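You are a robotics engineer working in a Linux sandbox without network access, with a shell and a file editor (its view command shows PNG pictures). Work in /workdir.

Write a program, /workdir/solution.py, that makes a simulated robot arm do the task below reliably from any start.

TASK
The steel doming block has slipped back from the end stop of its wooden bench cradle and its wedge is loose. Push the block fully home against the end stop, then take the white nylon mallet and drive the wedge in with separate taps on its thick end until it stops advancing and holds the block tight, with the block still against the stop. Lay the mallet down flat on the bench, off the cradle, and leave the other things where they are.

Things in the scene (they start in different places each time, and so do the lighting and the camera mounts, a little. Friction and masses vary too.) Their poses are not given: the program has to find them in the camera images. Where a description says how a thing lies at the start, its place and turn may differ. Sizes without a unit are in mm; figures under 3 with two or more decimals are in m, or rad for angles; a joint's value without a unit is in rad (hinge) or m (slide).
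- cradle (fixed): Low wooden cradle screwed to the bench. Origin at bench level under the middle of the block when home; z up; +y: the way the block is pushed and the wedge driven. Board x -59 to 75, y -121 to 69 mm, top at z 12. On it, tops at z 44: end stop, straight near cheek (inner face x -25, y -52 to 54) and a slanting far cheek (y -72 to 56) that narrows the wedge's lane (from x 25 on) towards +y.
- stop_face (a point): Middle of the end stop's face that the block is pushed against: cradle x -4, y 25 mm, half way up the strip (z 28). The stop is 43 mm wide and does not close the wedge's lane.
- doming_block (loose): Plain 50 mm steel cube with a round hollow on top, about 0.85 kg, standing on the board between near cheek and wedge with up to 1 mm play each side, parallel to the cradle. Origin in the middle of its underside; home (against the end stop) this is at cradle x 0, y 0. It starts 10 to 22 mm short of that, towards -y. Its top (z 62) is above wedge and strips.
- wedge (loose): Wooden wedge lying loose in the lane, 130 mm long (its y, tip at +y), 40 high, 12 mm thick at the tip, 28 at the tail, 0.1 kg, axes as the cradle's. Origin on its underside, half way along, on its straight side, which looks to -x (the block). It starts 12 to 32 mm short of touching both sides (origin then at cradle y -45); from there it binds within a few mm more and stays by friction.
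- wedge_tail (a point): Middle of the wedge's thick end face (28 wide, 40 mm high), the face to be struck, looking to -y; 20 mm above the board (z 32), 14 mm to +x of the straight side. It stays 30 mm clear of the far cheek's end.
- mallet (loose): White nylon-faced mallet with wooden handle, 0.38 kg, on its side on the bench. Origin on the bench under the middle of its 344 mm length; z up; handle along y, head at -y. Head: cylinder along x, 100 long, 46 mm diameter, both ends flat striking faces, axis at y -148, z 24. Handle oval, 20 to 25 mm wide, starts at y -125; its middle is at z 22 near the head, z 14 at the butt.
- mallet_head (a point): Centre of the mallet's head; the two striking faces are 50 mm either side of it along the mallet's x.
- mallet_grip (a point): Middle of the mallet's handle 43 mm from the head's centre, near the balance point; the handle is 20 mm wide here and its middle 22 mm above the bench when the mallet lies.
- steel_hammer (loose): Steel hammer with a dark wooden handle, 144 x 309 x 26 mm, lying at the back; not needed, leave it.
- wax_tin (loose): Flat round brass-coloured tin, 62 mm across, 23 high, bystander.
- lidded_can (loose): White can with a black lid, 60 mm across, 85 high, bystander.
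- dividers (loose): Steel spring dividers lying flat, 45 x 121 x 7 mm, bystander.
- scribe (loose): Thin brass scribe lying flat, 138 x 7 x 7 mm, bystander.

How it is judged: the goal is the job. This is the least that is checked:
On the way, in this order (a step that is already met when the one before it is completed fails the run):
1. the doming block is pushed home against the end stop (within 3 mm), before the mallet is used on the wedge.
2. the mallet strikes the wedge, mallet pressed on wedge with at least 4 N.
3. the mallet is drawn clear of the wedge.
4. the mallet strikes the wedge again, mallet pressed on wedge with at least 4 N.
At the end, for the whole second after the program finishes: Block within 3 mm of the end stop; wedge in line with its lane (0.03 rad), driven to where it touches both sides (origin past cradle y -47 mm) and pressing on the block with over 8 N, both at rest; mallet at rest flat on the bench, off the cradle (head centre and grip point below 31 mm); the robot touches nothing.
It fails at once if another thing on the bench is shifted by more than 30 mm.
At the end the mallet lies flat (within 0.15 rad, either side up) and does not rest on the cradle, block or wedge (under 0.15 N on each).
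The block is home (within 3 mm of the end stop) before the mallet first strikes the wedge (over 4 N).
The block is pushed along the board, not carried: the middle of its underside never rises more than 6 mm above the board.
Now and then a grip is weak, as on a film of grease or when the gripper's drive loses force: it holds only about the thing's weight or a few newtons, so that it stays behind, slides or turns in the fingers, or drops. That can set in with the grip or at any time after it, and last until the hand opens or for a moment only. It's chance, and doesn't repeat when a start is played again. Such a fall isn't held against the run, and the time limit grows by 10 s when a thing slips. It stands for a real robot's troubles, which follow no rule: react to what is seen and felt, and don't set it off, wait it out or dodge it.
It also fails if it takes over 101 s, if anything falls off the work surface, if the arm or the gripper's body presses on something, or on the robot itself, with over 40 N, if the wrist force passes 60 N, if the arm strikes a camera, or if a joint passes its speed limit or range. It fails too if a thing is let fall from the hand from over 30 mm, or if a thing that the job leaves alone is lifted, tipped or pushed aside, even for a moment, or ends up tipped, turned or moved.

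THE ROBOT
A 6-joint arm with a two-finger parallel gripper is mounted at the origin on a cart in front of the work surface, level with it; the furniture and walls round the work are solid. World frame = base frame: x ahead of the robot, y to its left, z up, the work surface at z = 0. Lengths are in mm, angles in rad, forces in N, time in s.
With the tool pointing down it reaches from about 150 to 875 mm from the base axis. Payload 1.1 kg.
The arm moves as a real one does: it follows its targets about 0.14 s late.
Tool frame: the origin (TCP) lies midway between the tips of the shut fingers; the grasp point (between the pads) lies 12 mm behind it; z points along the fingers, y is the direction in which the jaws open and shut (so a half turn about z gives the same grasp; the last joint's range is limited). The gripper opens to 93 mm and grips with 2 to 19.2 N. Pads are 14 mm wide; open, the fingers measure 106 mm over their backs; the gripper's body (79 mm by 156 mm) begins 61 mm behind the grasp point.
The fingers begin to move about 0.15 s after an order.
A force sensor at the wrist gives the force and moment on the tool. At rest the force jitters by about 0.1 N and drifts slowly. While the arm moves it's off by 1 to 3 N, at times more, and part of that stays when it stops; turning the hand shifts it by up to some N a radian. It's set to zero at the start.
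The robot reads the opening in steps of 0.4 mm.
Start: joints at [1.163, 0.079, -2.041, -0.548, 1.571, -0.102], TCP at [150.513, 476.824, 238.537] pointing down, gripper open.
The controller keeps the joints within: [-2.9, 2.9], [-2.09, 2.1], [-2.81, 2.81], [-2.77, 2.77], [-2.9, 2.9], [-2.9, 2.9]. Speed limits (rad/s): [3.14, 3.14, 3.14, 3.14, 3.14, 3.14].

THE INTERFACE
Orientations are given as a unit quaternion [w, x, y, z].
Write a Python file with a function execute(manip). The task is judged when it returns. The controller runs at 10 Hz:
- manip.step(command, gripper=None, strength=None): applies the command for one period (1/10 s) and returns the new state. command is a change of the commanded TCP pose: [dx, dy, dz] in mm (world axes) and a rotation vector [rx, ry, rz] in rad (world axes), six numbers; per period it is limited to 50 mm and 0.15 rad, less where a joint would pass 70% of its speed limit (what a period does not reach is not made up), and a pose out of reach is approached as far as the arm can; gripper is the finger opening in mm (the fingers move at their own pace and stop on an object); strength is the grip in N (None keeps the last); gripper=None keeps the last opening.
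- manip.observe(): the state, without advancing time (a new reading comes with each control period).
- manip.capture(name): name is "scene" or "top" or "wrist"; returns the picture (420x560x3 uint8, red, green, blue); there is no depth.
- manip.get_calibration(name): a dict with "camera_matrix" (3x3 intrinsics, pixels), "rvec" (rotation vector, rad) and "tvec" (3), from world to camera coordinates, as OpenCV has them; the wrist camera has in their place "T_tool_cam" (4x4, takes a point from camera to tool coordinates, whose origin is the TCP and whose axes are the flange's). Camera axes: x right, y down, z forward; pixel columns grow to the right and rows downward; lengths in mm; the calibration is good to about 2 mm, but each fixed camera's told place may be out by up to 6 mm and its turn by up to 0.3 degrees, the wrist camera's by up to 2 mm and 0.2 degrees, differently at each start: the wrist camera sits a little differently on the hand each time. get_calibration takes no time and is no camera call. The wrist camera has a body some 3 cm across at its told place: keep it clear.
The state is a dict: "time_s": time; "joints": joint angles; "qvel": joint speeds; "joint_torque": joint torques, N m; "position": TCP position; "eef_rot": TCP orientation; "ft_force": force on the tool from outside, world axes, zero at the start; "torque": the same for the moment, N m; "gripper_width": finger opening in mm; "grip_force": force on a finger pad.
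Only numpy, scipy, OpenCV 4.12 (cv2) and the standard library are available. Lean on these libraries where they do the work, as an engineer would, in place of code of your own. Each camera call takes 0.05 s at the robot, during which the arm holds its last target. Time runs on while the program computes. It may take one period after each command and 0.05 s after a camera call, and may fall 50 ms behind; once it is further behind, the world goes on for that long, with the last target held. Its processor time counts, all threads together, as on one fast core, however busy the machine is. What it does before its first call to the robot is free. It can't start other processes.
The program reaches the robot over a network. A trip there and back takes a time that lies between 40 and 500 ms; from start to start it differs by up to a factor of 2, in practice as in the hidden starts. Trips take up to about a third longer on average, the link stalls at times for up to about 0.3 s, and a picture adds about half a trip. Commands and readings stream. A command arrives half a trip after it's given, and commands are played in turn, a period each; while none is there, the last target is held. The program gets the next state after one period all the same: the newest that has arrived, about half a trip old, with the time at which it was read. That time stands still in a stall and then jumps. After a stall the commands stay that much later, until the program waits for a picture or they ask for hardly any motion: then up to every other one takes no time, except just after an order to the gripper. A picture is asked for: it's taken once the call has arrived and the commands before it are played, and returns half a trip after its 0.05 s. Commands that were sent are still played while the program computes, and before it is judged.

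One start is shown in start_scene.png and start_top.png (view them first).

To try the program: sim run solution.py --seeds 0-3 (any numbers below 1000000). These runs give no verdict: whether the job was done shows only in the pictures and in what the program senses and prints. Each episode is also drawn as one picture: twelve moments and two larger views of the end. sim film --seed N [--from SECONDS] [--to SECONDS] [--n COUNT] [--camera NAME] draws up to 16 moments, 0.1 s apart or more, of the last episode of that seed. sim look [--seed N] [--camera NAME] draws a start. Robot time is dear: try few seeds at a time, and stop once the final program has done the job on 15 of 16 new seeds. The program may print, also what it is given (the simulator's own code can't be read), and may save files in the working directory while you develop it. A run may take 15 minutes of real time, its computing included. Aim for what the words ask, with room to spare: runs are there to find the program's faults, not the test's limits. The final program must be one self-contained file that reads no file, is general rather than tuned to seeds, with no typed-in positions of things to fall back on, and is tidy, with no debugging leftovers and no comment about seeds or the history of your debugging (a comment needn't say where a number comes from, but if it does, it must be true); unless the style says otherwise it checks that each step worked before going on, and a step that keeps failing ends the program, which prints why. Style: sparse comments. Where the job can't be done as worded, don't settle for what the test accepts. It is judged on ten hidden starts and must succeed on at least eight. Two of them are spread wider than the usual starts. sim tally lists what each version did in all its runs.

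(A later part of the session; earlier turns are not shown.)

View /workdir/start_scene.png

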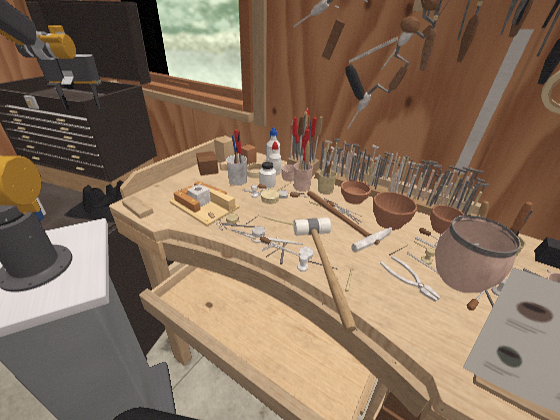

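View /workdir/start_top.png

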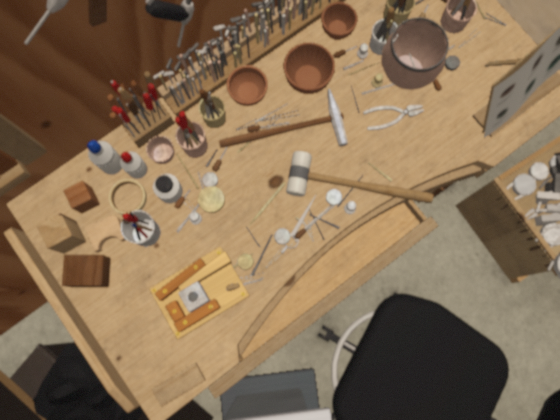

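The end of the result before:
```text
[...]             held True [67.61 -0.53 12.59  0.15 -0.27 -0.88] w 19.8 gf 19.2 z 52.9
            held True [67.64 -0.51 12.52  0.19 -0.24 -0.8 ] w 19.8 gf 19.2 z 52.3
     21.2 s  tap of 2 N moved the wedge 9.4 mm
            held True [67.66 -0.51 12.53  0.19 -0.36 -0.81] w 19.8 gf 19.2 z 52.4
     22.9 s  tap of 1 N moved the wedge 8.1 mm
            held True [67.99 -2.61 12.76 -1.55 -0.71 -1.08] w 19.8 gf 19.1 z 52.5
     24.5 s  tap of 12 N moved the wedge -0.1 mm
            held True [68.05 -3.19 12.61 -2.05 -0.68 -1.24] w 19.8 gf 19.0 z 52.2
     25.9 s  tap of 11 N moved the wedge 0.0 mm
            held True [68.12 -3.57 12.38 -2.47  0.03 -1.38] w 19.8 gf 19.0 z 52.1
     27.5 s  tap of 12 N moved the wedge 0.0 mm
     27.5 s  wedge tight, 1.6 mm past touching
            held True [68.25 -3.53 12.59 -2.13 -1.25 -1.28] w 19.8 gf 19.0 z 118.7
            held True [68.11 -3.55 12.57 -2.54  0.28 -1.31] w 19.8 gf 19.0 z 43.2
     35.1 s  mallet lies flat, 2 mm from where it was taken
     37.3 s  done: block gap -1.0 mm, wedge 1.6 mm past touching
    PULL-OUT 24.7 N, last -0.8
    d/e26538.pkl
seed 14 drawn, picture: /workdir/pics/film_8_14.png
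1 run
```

```bash
cd /workdir; cat > lg.py <<'E'
import pickle,numpy as np,sys
np.set_printoptions(precision=1,suppress=True,linewidth=200)
l,p=pickle.load(open('d/e%s.pkl'%sys.argv[1],'rb'))
for c,g,s in l:
    if float(sys.argv[2])<s['time_s']<float(sys.argv[3]): print('%.2f'%s['time_s'],c[:3],g,s['position'],s['ft_force'],'%.1f %.1f'%(s['gripper_width'],s['grip_force']))
E
python3 lg.py 42442 14.8 18; python3 lg.py 61061 49.5 56 | awk 'NR%2'
```

View /workdir/pics/film_8_14.png

```text
14.90 [0. 0. 0.] None [ 564.9 -151.1   12.4] [-0.7 -0.8 -1. ] 46.1 0.0
15.00 [0. 0. 0.] None [ 565.1 -151.2   10.6] [-0.5 -0.4  0.1] 46.1 0.0
15.10 [0. 0. 0.] None [ 565.9 -151.3   11. ] [-0.7 -0.2  0.1] 41.1 0.0
15.71 [0. 0. 5.] None [ 566.4 -151.3   11.1] [-2.1 -0.   1.9] 19.8 19.2
15.81 [ 0.  0. 10.] None [ 566.4 -151.3   11.1] [-2.3  0.1  2.5] 19.8 19.2
15.89 [0. 0. 5.] None [ 566.4 -151.3   11. ] [-2.4  0.1  2.5] 19.8 19.2
16.01 [0. 0. 0.] None [ 566.3 -151.3   11.1] [ 0.5 -0.8 -0.2] 19.8 19.2
16.11 [0. 0. 0.] None [ 565.2 -150.9   13.2] [-0.8 -0.3 -3.3] 19.8 19.2
16.21 [0. 0. 0.] None [ 566.2 -151.4   22.1] [-4.4  0.1  8.8] 17.9 19.7
16.79 [0. 0. 0.] 46.0 [ 566.3 -151.3   30.6] [-0.1 -0.6  0.4] 0.4 0.1
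16.90 [0. 0. 0.] None [ 566.2 -151.3   30.7] [-0.5 -0.6  0. ] 0.4 0.0
17.00 [0. 0. 0.] None [ 566.2 -151.3   30.8] [-0.4 -0.4 -0. ] 0.4 0.0
17.10 [0. 0. 0.] None [ 566.2 -151.3   30.8] [-0.6 -0.7  0. ] 0.4 0.0
17.20 [0. 0. 0.] None [ 566.2 -151.3   30.8] [-0.6 -0.6  0.1] 8.8 0.0
17.79 [0.  0.  6.7] None [ 566.2 -151.3   30.8] [-0.6 -0.4  0.1] 46.1 0.0
17.89 [ 0.   0.  18.2] None [ 566.2 -151.3   30.8] [-0.6 -0.6 -0.1] 46.1 0.0
17.99 [ 0.   0.  24.9] None [ 566.2 -151.3   30.8] [-0.5 -0.4 -0.1] 46.1 0.0
49.52 [0. 0. 0.] None [561.4 -14.8  27.7] [ 2.3 -1.4 -0.3] 49.9 0.0
49.73 [0. 0. 0.] None [561.4 -14.8  24.3] [ 1.5 -1.1 -0. ] 45.3 0.0
50.42 [0. 0. 0.] None [558.5 -16.1  23.1] [-12.4  -6.4   7.6] 27.1 19.2
51.13 [ 0.  0. -0.] None [558.5 -16.1  23.1] [-12.5  -6.1   7.4] 27.1 19.2
51.33 [ 0.1 -0.5  0. ] None [558.6 -16.1  23.1] [-12.4  -6.4   7.7] 27.1 19.2
51.53 [ 0.1 -0.5  0. ] None [558.6 -16.1  23.1] [-12.2  -6.4   7.6] 27.1 19.2
51.73 [ 0.1 -0.5  0. ] None [558.6 -16.1  23.1] [-13.5  -4.3   9.2] 27.1 19.2
51.93 [ 0.1 -0.5  0. ] None [558.6 -16.   23.1] [-15.1  -2.2  11.4] 27.1 19.2
52.12 [ 0.1 -0.5  0. ] None [558.6 -16.   23.1] [-16.2  -0.1  13.6] 27.1 19.2
52.33 [ 0.1 -0.5  0. ] None [558.6 -16.   23.1] [-17.7   2.   16.2] 27.1 19.1
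52.52 [ 0.1 -0.5  0. ] None [558.6 -16.   23. ] [-19.7   3.9  18.7] 27.1 19.2
52.73 [ 0.1 -0.5  0. ] None [558.6 -16.   23. ] [-22.1   6.   21.7] 27.1 19.2
52.93 [ 0.1 -0.5  0. ] None [558.6 -16.   23. ] [-24.2   8.3  24.2] 27.1 19.2
53.13 [ 0.1 -0.5  0. ] None [558.6 -16.   23. ] [-26.5  10.3  26.9] 27.1 19.2
53.33 [ 0.1 -0.5  0. ] None [558.6 -16.   22.9] [-25.7  11.8  24.8] 27.1 19.3
53.53 [ 0.1 -0.5  0. ] None [558.6 -16.1  22.9] [-26.8  13.7  25.6] 27.1 19.4
53.73 [ 0.1 -0.5  0. ] None [561.3 -22.9  23. ] [-6.6 -0.8  4.3] 27.1 19.7
53.93 [ 0.1 -0.5  0. ] None [561.8 -24.4  23. ] [-5.1 -0.8  3.4] 27.1 19.6
54.13 [ 0.1 -0.5  0. ] None [562.2 -25.5  22.9] [-5.  -1.2  2.7] 27.1 19.6
54.33 [ 0.1 -0.5  0. ] None [562.6 -26.5  23. ] [-4.  -1.   1.8] 27.1 19.5
54.53 [ 0.1 -0.5  0. ] None [563.  -27.6  23. ] [-3.9 -1.3  0.9] 27.1 19.5
54.73 [0. 0. 0.] 50 [563.5 -29.   23. ] [-3.7 -1.2  0.1] 27.1 19.6
54.93 [0. 0. 0.] None [564.1 -30.4  23.1] [-3.9 -1.4 -0.5] 27.1 19.7
55.13 [0. 0. 0.] None [565.6 -31.1  23.9] [ 1.8 -0.9  0. ] 32.0 0.0
```

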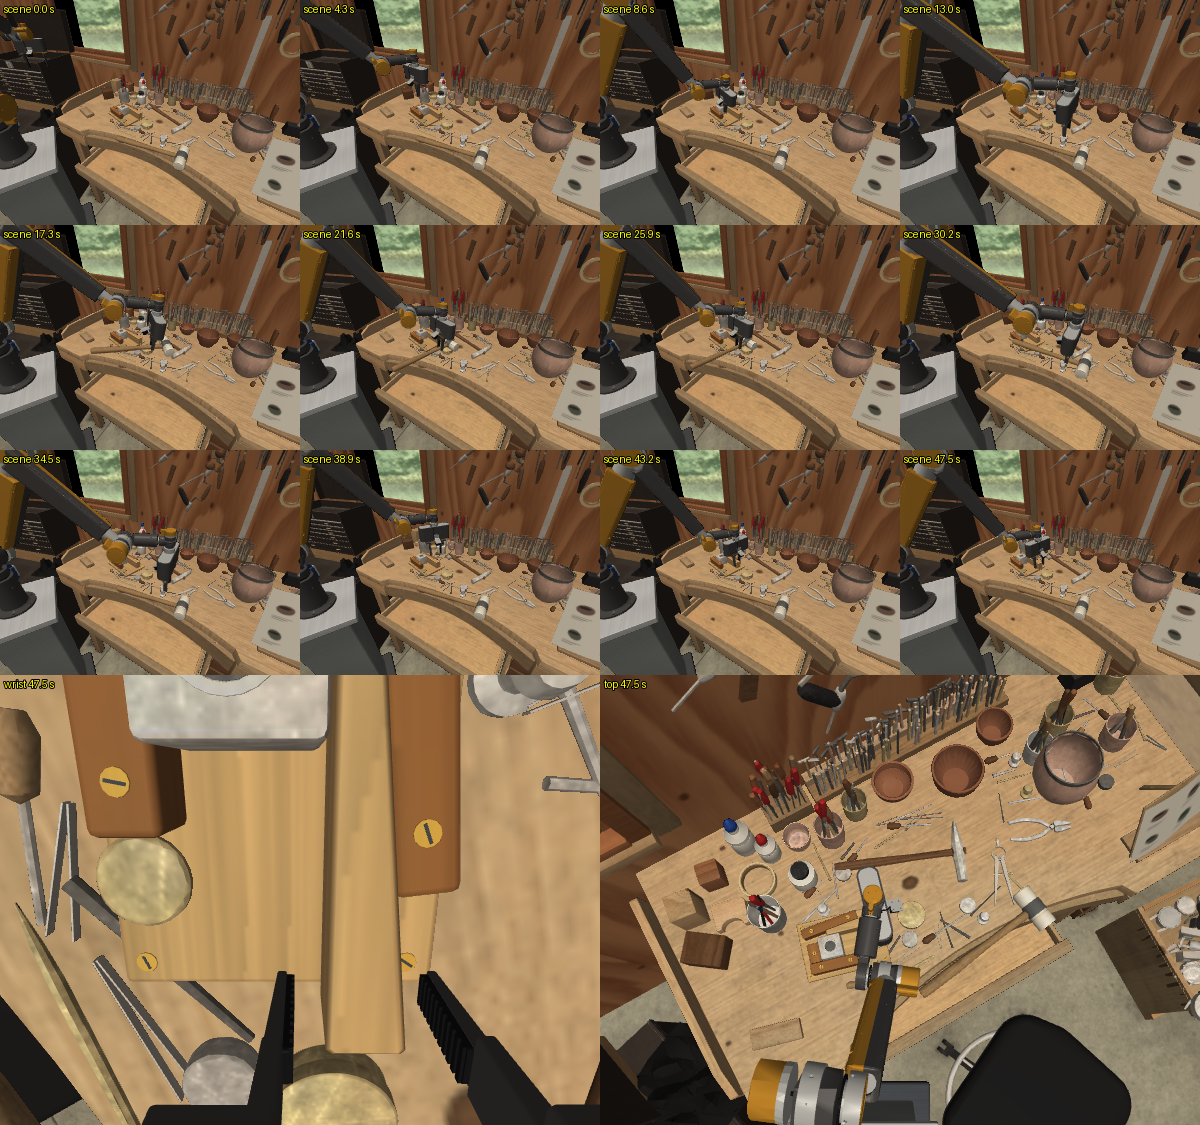

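```bash
cd /workdir; cat > pull.py <<'E'
_cc=Job.check_cradle
def cc(self):
    _cc(self); a=self.arm; C=self.cradle
    W=lambda p:C@pose(*p,np.pi/2+.06)
    p=np.array([37.3,-96,24]); a.move(W(p+[0,0,66]),gripper=50); a.move(W(p),100); a.hold(5); f0=a.force(); a.grip(0); L=[]
    def st(dy,fz=0):
        f=(a.state['ft_force']-f0)@C[:3,:3]; p[:]+=[.03*f[0],dy,.035*(f[2]-fz)]; a.step(W(p)); return np.r_[f,(inv(C)@a.hand)[1,3]]
    for i in range(15): st(0)
    for i in range(90):
        L.append(st(-.18))
        if L[-1][1]>35 or L[-1][3]<L[0][3]-2: break
    L=np.array(L); k=L[:,1].argmax(); print('PULL-OUT',L[k],'last',L[-1])
    M=np.array([st(-.4,10) for i in range(36)])[-10:].mean(0); mu=M[1]/(M[2]+1); print('slide',M,'mu %.2f N %.1f'%(mu,L[k,1]/(2*mu-.12))); a.grip(50)
Job.check_cradle=cc
E
cat solution.py dev.py pull.py > probe.py; sim run probe.py --seeds 6-7;  sim run probe.py --seeds 75
```

```text
seed 6: ran (66.36 s, 1.23 s of it while the program computed)
  peaks (forces smoothed over 0.04 s; joint_speed as a share of its limit): {'wrist_N': 31.91, 'joint_speed': 0.37}
  printed:
     11.2 s  block home, gap -1.0 mm
            held True [67.95 -0.71 13.74  0.32 -1.18 -0.67] w 19.8 gf 19.2 z 45.8
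     18.6 s  mallet in hand
            held True [67.91 -0.71 13.63  0.23 -0.77 -0.63] w 19.8 gf 19.2 z 118.2
            held True [67.85 -0.69 13.72  0.2  -0.24 -0.55] w 19.8 gf 19.2 z 42.8
            held True [67.84 -0.7  13.66  0.08  0.21 -0.67] w 19.8 gf 19.2 z 42.2
     26.6 s  tap of 2 N moved the wedge 9.4 mm
            held True [67.87 -0.69 13.69  0.02  0.32 -0.7 ] w 19.8 gf 19.2 z 42.3
     28.4 s  tap of 1 N moved the wedge 9.8 mm
            held True [67.93 -0.72 13.6   0.14  0.01 -0.77] w 19.8 gf 19.2 z 42.2
     30.1 s  tap of 1 N moved the wedge 9.8 mm
            held True [68.   -1.19 13.57 -0.26  0.02 -0.73] w 19.8 gf 19.2 z 42.3
     32.0 s  tap of 6 N moved the wedge 3.3 mm
            held True [68.33 -3.38 13.74 -2.17  0.36 -1.06] w 19.8 gf 19.0 z 42.4
     33.7 s  tap of 12 N moved the wedge 0.0 mm
            held True [68.44 -4.09 13.41 -2.78  0.63 -1.22] w 20.2 gf 18.9 z 42.0
     35.4 s  tap of 12 N moved the wedge 0.0 mm
            held True [68.51 -4.53 13.01 -3.21  1.14 -1.33] w 20.2 gf 18.8 z 41.9
     37.1 s  tap of 10 N moved the wedge 0.0 mm
     37.1 s  wedge tight, 2.1 mm past touching
            held True [68.47 -4.55 13.63 -3.06  0.04 -1.13] w 20.2 gf 18.8 z 118.9
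            held True [68.51 -4.55 13.57 -3.14  0.1  -1.18] w 20.2 gf 18.8 z 44.4
     47.4 s  mallet lies flat, 1 mm from where it was taken
     51.5 s  done: block gap -1.5 mm, wedge 1.7 mm past touching
    PULL-OUT [ -2.56   7.69   5.73 -97.07] last [  1.62   0.19  -1.54 -98.93]
    slide [   2.1     3.85    9.95 -110.09] mu 0.35 N 13.2
    d/e99537.pkl
seed 7: ran (52.27 s, 1.15 s of it while the program computed)
  peaks (forces smoothed over 0.04 s; joint_speed as a share of its limit): {'wrist_N': 31.42, 'joint_speed': 0.43}
  printed:
     10.5 s  block home, gap -0.5 mm
            held True [68.34  0.48 12.49  0.11  0.19 -1.1 ] w 19.8 gf 19.2 z 44.5
     15.8 s  mallet in hand
            held True [68.35  0.55 12.67  0.2   0.07 -0.87] w 19.8 gf 19.2 z 118.4
            held True [68.33  0.46 12.64  0.22 -0.43 -1.06] w 19.8 gf 19.2 z 42.8
            held True [68.41  0.48 12.57  0.28 -0.55 -0.95] w 19.8 gf 19.2 z 42.3
     21.8 s  tap of 2 N moved the wedge 9.5 mm
            held True [68.35  0.42 12.75  0.14 -0.29 -0.92] w 19.8 gf 19.2 z 42.5
     23.4 s  tap of 7 N moved the wedge 4.9 mm
            held True [68.73 -2.2  12.87 -2.1   0.06 -1.06] w 19.8 gf 19.0 z 42.4
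     25.1 s  tap of 9 N moved the wedge -0.0 mm
            held True [68.92 -3.38 12.28 -3.22  1.04 -1.44] w 20.2 gf 18.8 z 41.7
     26.7 s  tap of 11 N moved the wedge 0.1 mm
            held True [69.03 -3.81 12.54 -3.31 -0.62 -1.52] w 20.2 gf 18.8 z 42.5
     28.2 s  tap of 13 N moved the wedge 0.0 mm
     28.2 s  wedge tight, 2.1 mm past touching
            held True [68.97 -3.84 12.49 -3.53  0.29 -1.59] w 20.2 gf 18.8 z 118.3
            held True [68.98 -3.83 12.5  -3.52  0.32 -1.57] w 20.2 gf 18.8 z 43.4
     36.0 s  mallet lies flat, 2 mm from where it was taken
     38.2 s  done: block gap -0.5 mm, wedge 1.7 mm past touching
    PULL-OUT [  1.67   2.32  -0.62 -97.06] last [  0.87   0.22  -0.93 -97.95]
    slide [  -0.08    3.9    13.75 -109.41] mu 0.26 N 5.7
    d/e6572.pkl
seed 6 drawn, picture: /workdir/pics/film_10_6.png
seed 7 drawn, picture: /workdir/pics/film_10_7.png
2 run
seed 75: ran (79.92 s, 1.03 s of it while the program computed)
  peaks (forces smoothed over 0.04 s; joint_speed as a share of its limit): {'wrist_N': 16.62, 'joint_speed': 0.42}
  printed:
     10.8 s  block home, gap -0.0 mm
     16.0 s  turning the mallet by 0.32 rad to reach it
            held True [68.15  0.71 14.42 -0.03  0.1  -0.84] w 19.8 gf 19.2 z 44.0
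     33.6 s  mallet in hand
            held True [68.17  0.84 14.43  0.15 -0.51 -0.62] w 19.8 gf 19.2 z 118.4
            held True [68.19  0.73 14.18  0.15 -0.51 -0.74] w 19.8 gf 19.2 z 42.6
            held True [68.19  0.75 14.1   0.    0.58 -0.73] w 19.8 gf 19.2 z 42.3
     42.7 s  tap of 2 N moved the wedge 9.3 mm
            held True [68.12  0.64 14.3  -0.15  0.5  -0.92] w 19.8 gf 19.2 z 42.6
     44.4 s  tap of 1 N moved the wedge 5.5 mm
            held True [68.57 -1.89 14.16 -2.35  1.03 -1.18] w 20.2 gf 19.0 z 42.1
     46.1 s  tap of 11 N moved the wedge -0.1 mm
            held True [68.69 -2.95 13.46 -3.32  1.81 -1.58] w 20.2 gf 18.9 z 41.6
     47.8 s  tap of 13 N moved the wedge 0.1 mm
            held True [68.82 -3.5  13.26 -3.52  0.98 -1.8 ] w 20.2 gf 18.8 z 42.1
     49.4 s  tap of 13 N moved the wedge 0.0 mm
     49.4 s  wedge tight, 2.1 mm past touching
            held True [68.76 -3.45 13.97 -3.43  0.25 -1.39] w 20.2 gf 18.8 z 119.1
            held True [68.78 -3.49 13.87 -3.52  0.64 -1.51] w 20.2 gf 18.8 z 42.8
     60.5 s  mallet lies flat, 1 mm from where it was taken
     65.7 s  done: block gap -0.5 mm, wedge 1.9 mm past touching
    PULL-OUT [  0.05   0.51  -0.16 -96.44] last [ -0.9   -0.09  -0.8  -97.76]
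    slide [  -0.16    2.2     9.63 -109.96] mu 0.21 N 1.7
    d/e58057.pkl
seed 75 drawn, picture: /workdir/pics/film_11_75.png
1 run
```

```bash
cd /workdir; python3 lg.py 58057 69.5 74 | head -32; cat > pull.py <<'E'
_cc=Job.check_cradle
def cc(self):
    _cc(self); a=self.arm; C=self.cradle
    W=lambda y,z=47:C@pose(36,y,z,roll=-.15)
    a.move(W(36,100),gripper=0); a.move(W(36),80); a.move(W(29.5),20); f0=a.force(); L=[]
    for i in range(70):
        a.step(W(29.5-.25*i)); L.append(np.r_[(a.state['ft_force']-f0)@C[:3,:3],(inv(C)@a.hand)[1,3]])
        if L[-1][1]>35 or L[-1][3]<21: break
    L=np.array(L); k=L[:,1].argmax(); print('PUSH-OUT',L[k],'last',L[-1]); print(L[max(k-8,0):k+5,[1,3]].T.round(1)); a.move(W(36))
Job.check_cradle=cc
E
cat > creep.py <<'E'
_dw=Job.drive_wedge
def dw(self):
    _dw(self)
    for i in range(8): v=self.arm.look(wait=7); print('creep',self.arm.state['time_s'],fine(v,self.cradle))
def fine(v,C):
    o=[]
    for x0,x1,y0,z,sl in ((30,48,-108,52,0),(50,64,-71,44,.123)):
        y,x=np.meshgrid(np.arange(y0-4,y0+4,.02),np.arange(x0,x1,.1),indexing='ij')
        l=np.exp(v.sample(v.project(apply(C,np.stack([x,y+sl*(x-57),x*0+z],-1))))[...,0]).mean(1)
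        o.append(y[-1,0]-.02*((l-l[:30].mean())/(l[-30:].mean()-l[:30].mean())).sum())
    return '%.3f %.3f d %.3f'%(o[0],o[1],o[0]-o[1])
_wt=wedge_tail
def wedge_tail(v,C): print('          fine',fine(v,C)); return _wt(v,C)
Job.drive_wedge=dw
E
cat solution.py dev.py pull.py creep.py > probe.py; sim run probe.py --seeds 7
```

```text
69.59 [0. 0. 0.] None [550.3   3.5  24.2] [-1.7  0.3  0.3] 49.9 0.0
70.12 [0. 0. 0.] 0 [550.4   3.6  24.2] [-1.6  0.1  0.2] 49.9 0.0
70.22 [0. 0. 0.] None [550.5   3.6  24.3] [-1.6  0.1  0.1] 49.9 0.0
70.33 [0. 0. 0.] None [550.5   3.5  24.2] [-1.5  0.1  0.3] 49.9 0.0
70.42 [0. 0. 0.] None [550.5   3.5  24.2] [-1.4  0.1  0.2] 49.9 0.0
70.53 [0. 0. 0.] None [550.5   3.6  24.3] [-1.5  0.1  0.2] 29.3 0.0
71.06 [-0.3 -0.1  0.4] None [550.1   3.3  24.1] [-12.2  -0.2  12.3] 26.7 19.3
71.16 [-0.3 -0.1  0.4] None [550.1   3.3  24.1] [-12.3  -0.4  12.2] 26.7 19.3
71.27 [-0.3 -0.1  0.4] None [550.1   3.3  24.1] [-12.3  -0.2  12.3] 26.7 19.3
71.37 [-0.3 -0.1  0.4] None [550.1   3.3  24.1] [-11.3  -0.4  10.6] 26.7 19.2
71.46 [-0.3 -0.1  0.4] None [550.1   3.3  24.1] [-7.5 -0.8  5.9] 26.7 19.2
71.57 [-0.2 -0.1  0.2] None [550.1   3.3  24.2] [-1.5 -1.2 -1.1] 26.7 19.1
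71.67 [-0. -0. -0.] None [550.    3.3  24.6] [ 1.2 -1.7 -3.2] 26.7 19.1
71.77 [ 0.1  0.  -0.1] None [550.1   3.3  25.6] [ 2.5 -1.4 -3.1] 26.7 19.1
71.86 [ 0.1  0.  -0.1] None [550.    3.3  26.4] [ 3.4 -0.7 -3.3] 26.7 19.1
71.96 [ 0.1  0.  -0.1] None [550.    3.3  26.9] [ 4.1 -0.4 -3.7] 26.7 19.1
72.06 [ 0.1  0.  -0.1] None [550.    3.4  27. ] [ 3.9 -0.4 -3.5] 26.7 19.1
72.16 [ 0.1  0.  -0.1] None [550.    3.4  27. ] [ 3.9 -0.5 -3.7] 26.7 19.1
72.26 [ 0.1  0.  -0.1] None [550.    3.4  27. ] [ 4.  -0.4 -3.5] 26.7 19.1
72.37 [ 0.1  0.  -0.1] None [550.    3.4  27. ] [ 3.7 -0.4 -3.6] 26.7 19.1
72.47 [ 0.1  0.  -0.1] None [550.    3.4  27. ] [ 3.9 -0.3 -3.6] 26.7 19.1
72.55 [ 0.2 -0.1 -0.1] None [550.    3.4  27. ] [ 4.1 -0.4 -3.6] 26.7 19.1
72.67 [ 0.2 -0.1 -0.1] None [550.    3.4  27. ] [ 3.9 -0.5 -3.6] 26.7 19.1
72.75 [ 0.2 -0.1 -0.1] None [550.    3.3  27. ] [ 3.8 -0.4 -3.5] 26.7 19.1
72.86 [ 0.2 -0.1 -0.1] None [550.    3.4  26.9] [ 1.3 -0.1 -0.8] 26.7 19.1
72.97 [ 0.1 -0.1 -0. ] None [550.1   3.3  26.4] [ 0.4 -0.7 -0.3] 26.7 19.1
73.06 [ 0.1 -0.2 -0. ] None [550.1   3.3  25.8] [-0.5 -0.6 -0.2] 26.7 19.1
73.16 [ 0.1 -0.2 -0. ] None [550.1   3.2  25.3] [-0.7 -0.1 -0.1] 26.7 19.1
73.25 [ 0.1 -0.2 -0. ] None [550.1   3.2  24.9] [-1.1  0.2  0.1] 26.7 19.2
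73.37 [ 0.1 -0.2  0. ] None [550.1   3.1  24.6] [-1.6  0.9 -0.1] 26.7 19.2
73.47 [ 0.1 -0.2 -0. ] None [550.3   2.7  24.6] [-1.7 -0.1 -0.8] 26.7 19.2
73.56 [ 0.  -0.2 -0. ] None [550.5   2.3  24.6] [-1.6 -0.2 -0.8] 26.7 19.2
seed 7: ran (55.81 s, 1.2 s of it while the program computed)
  peaks (forces smoothed over 0.04 s; joint_speed as a share of its limit): {'wrist_N': 14.0, 'joint_speed': 0.43}
  printed:
     10.4 s  block home, gap -0.5 mm
            held True [68.25  0.39 13.09  0.1  -0.14 -1.06] w 19.8 gf 19.2 z 44.7
     15.7 s  mallet in hand
            held True [68.26  0.41 13.08  0.17 -0.47 -1.02] w 19.8 gf 19.2 z 118.2
            held True [68.19  0.37 13.11  0.1  -0.38 -1.03] w 19.8 gf 19.2 z 42.9
              fine -107.022 -70.995 d -36.027
            held True [68.25  0.11 13.58 -0.13 -0.69 -1.22] w 19.8 gf 19.2 z 42.8
              fine -107.471 -70.799 d -36.671
     21.6 s  tap of 2 N moved the wedge 9.4 mm
            held True [67.72 -3.27 15.26 -3.01 -2.11 -1.69] w 20.2 gf 18.8 z 44.0
              fine -108.638 -74.216 d -34.422
     23.3 s  tap of 2 N moved the wedge 5.0 mm
            held True [67.82 -3.93 15.49 -3.64 -1.92 -1.69] w 20.2 gf 18.7 z 42.5
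              fine -108.722 -71.146 d -37.576
     25.1 s  tap of 13 N moved the wedge -0.1 mm
            held True [67.84 -4.35 15.86 -4.03 -2.24 -1.66] w 20.2 gf 18.6 z 42.7
              fine -108.648 -71.085 d -37.562
     26.6 s  tap of 13 N moved the wedge 0.0 mm
            held True [67.83 -4.6  16.18 -4.16 -2.74 -1.52] w 20.2 gf 18.6 z 42.6
              fine -108.605 -71.076 d -37.529
     28.2 s  tap of 14 N moved the wedge 0.0 mm
     28.2 s  wedge tight, 2.0 mm past touching
    creep 29.25 -108.409 -70.908 d -37.501
    creep 30.325 -108.400 -70.893 d -37.507
    creep 31.3917 -108.417 -70.905 d -37.512
    creep 32.4583 -108.400 -70.880 d -37.520
    creep 33.5167 -108.405 -70.890 d -37.516
    creep 34.575 -108.410 -70.903 d -37.507
    creep 35.65 -108.391 -70.894 d -37.497
    creep 36.725 -108.408 -70.899 d -37.509
            held True [67.88 -4.65 15.41 -4.23 -2.06 -1.81] w 20.2 gf 18.6 z 117.6
            held True [67.89 -4.65 15.35 -4.24 -1.92 -1.86] w 20.2 gf 18.6 z 43.5
     44.8 s  mallet lies flat, 2 mm from where it was taken
              fine -107.875 -70.569 d -37.306
     46.9 s  done: block gap -1.0 mm, wedge 1.8 mm past touching
    PUSH-OUT [-2.3  12.16  4.67 26.07] last [ 0.17  0.51  0.21 20.64]
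    [[ 8.   8.2  9.2  9.5 10.2 10.6 11.1 11.8 12.2 -3.9  0.5  0.5]
     [26.2 26.2 26.2 26.2 26.1 26.1 26.1 26.1 26.1 23.6 21.2 20.6]]
    d/e6572.pkl
seed 7 drawn, picture: /workdir/pics/film_12_7.png
1 run
```

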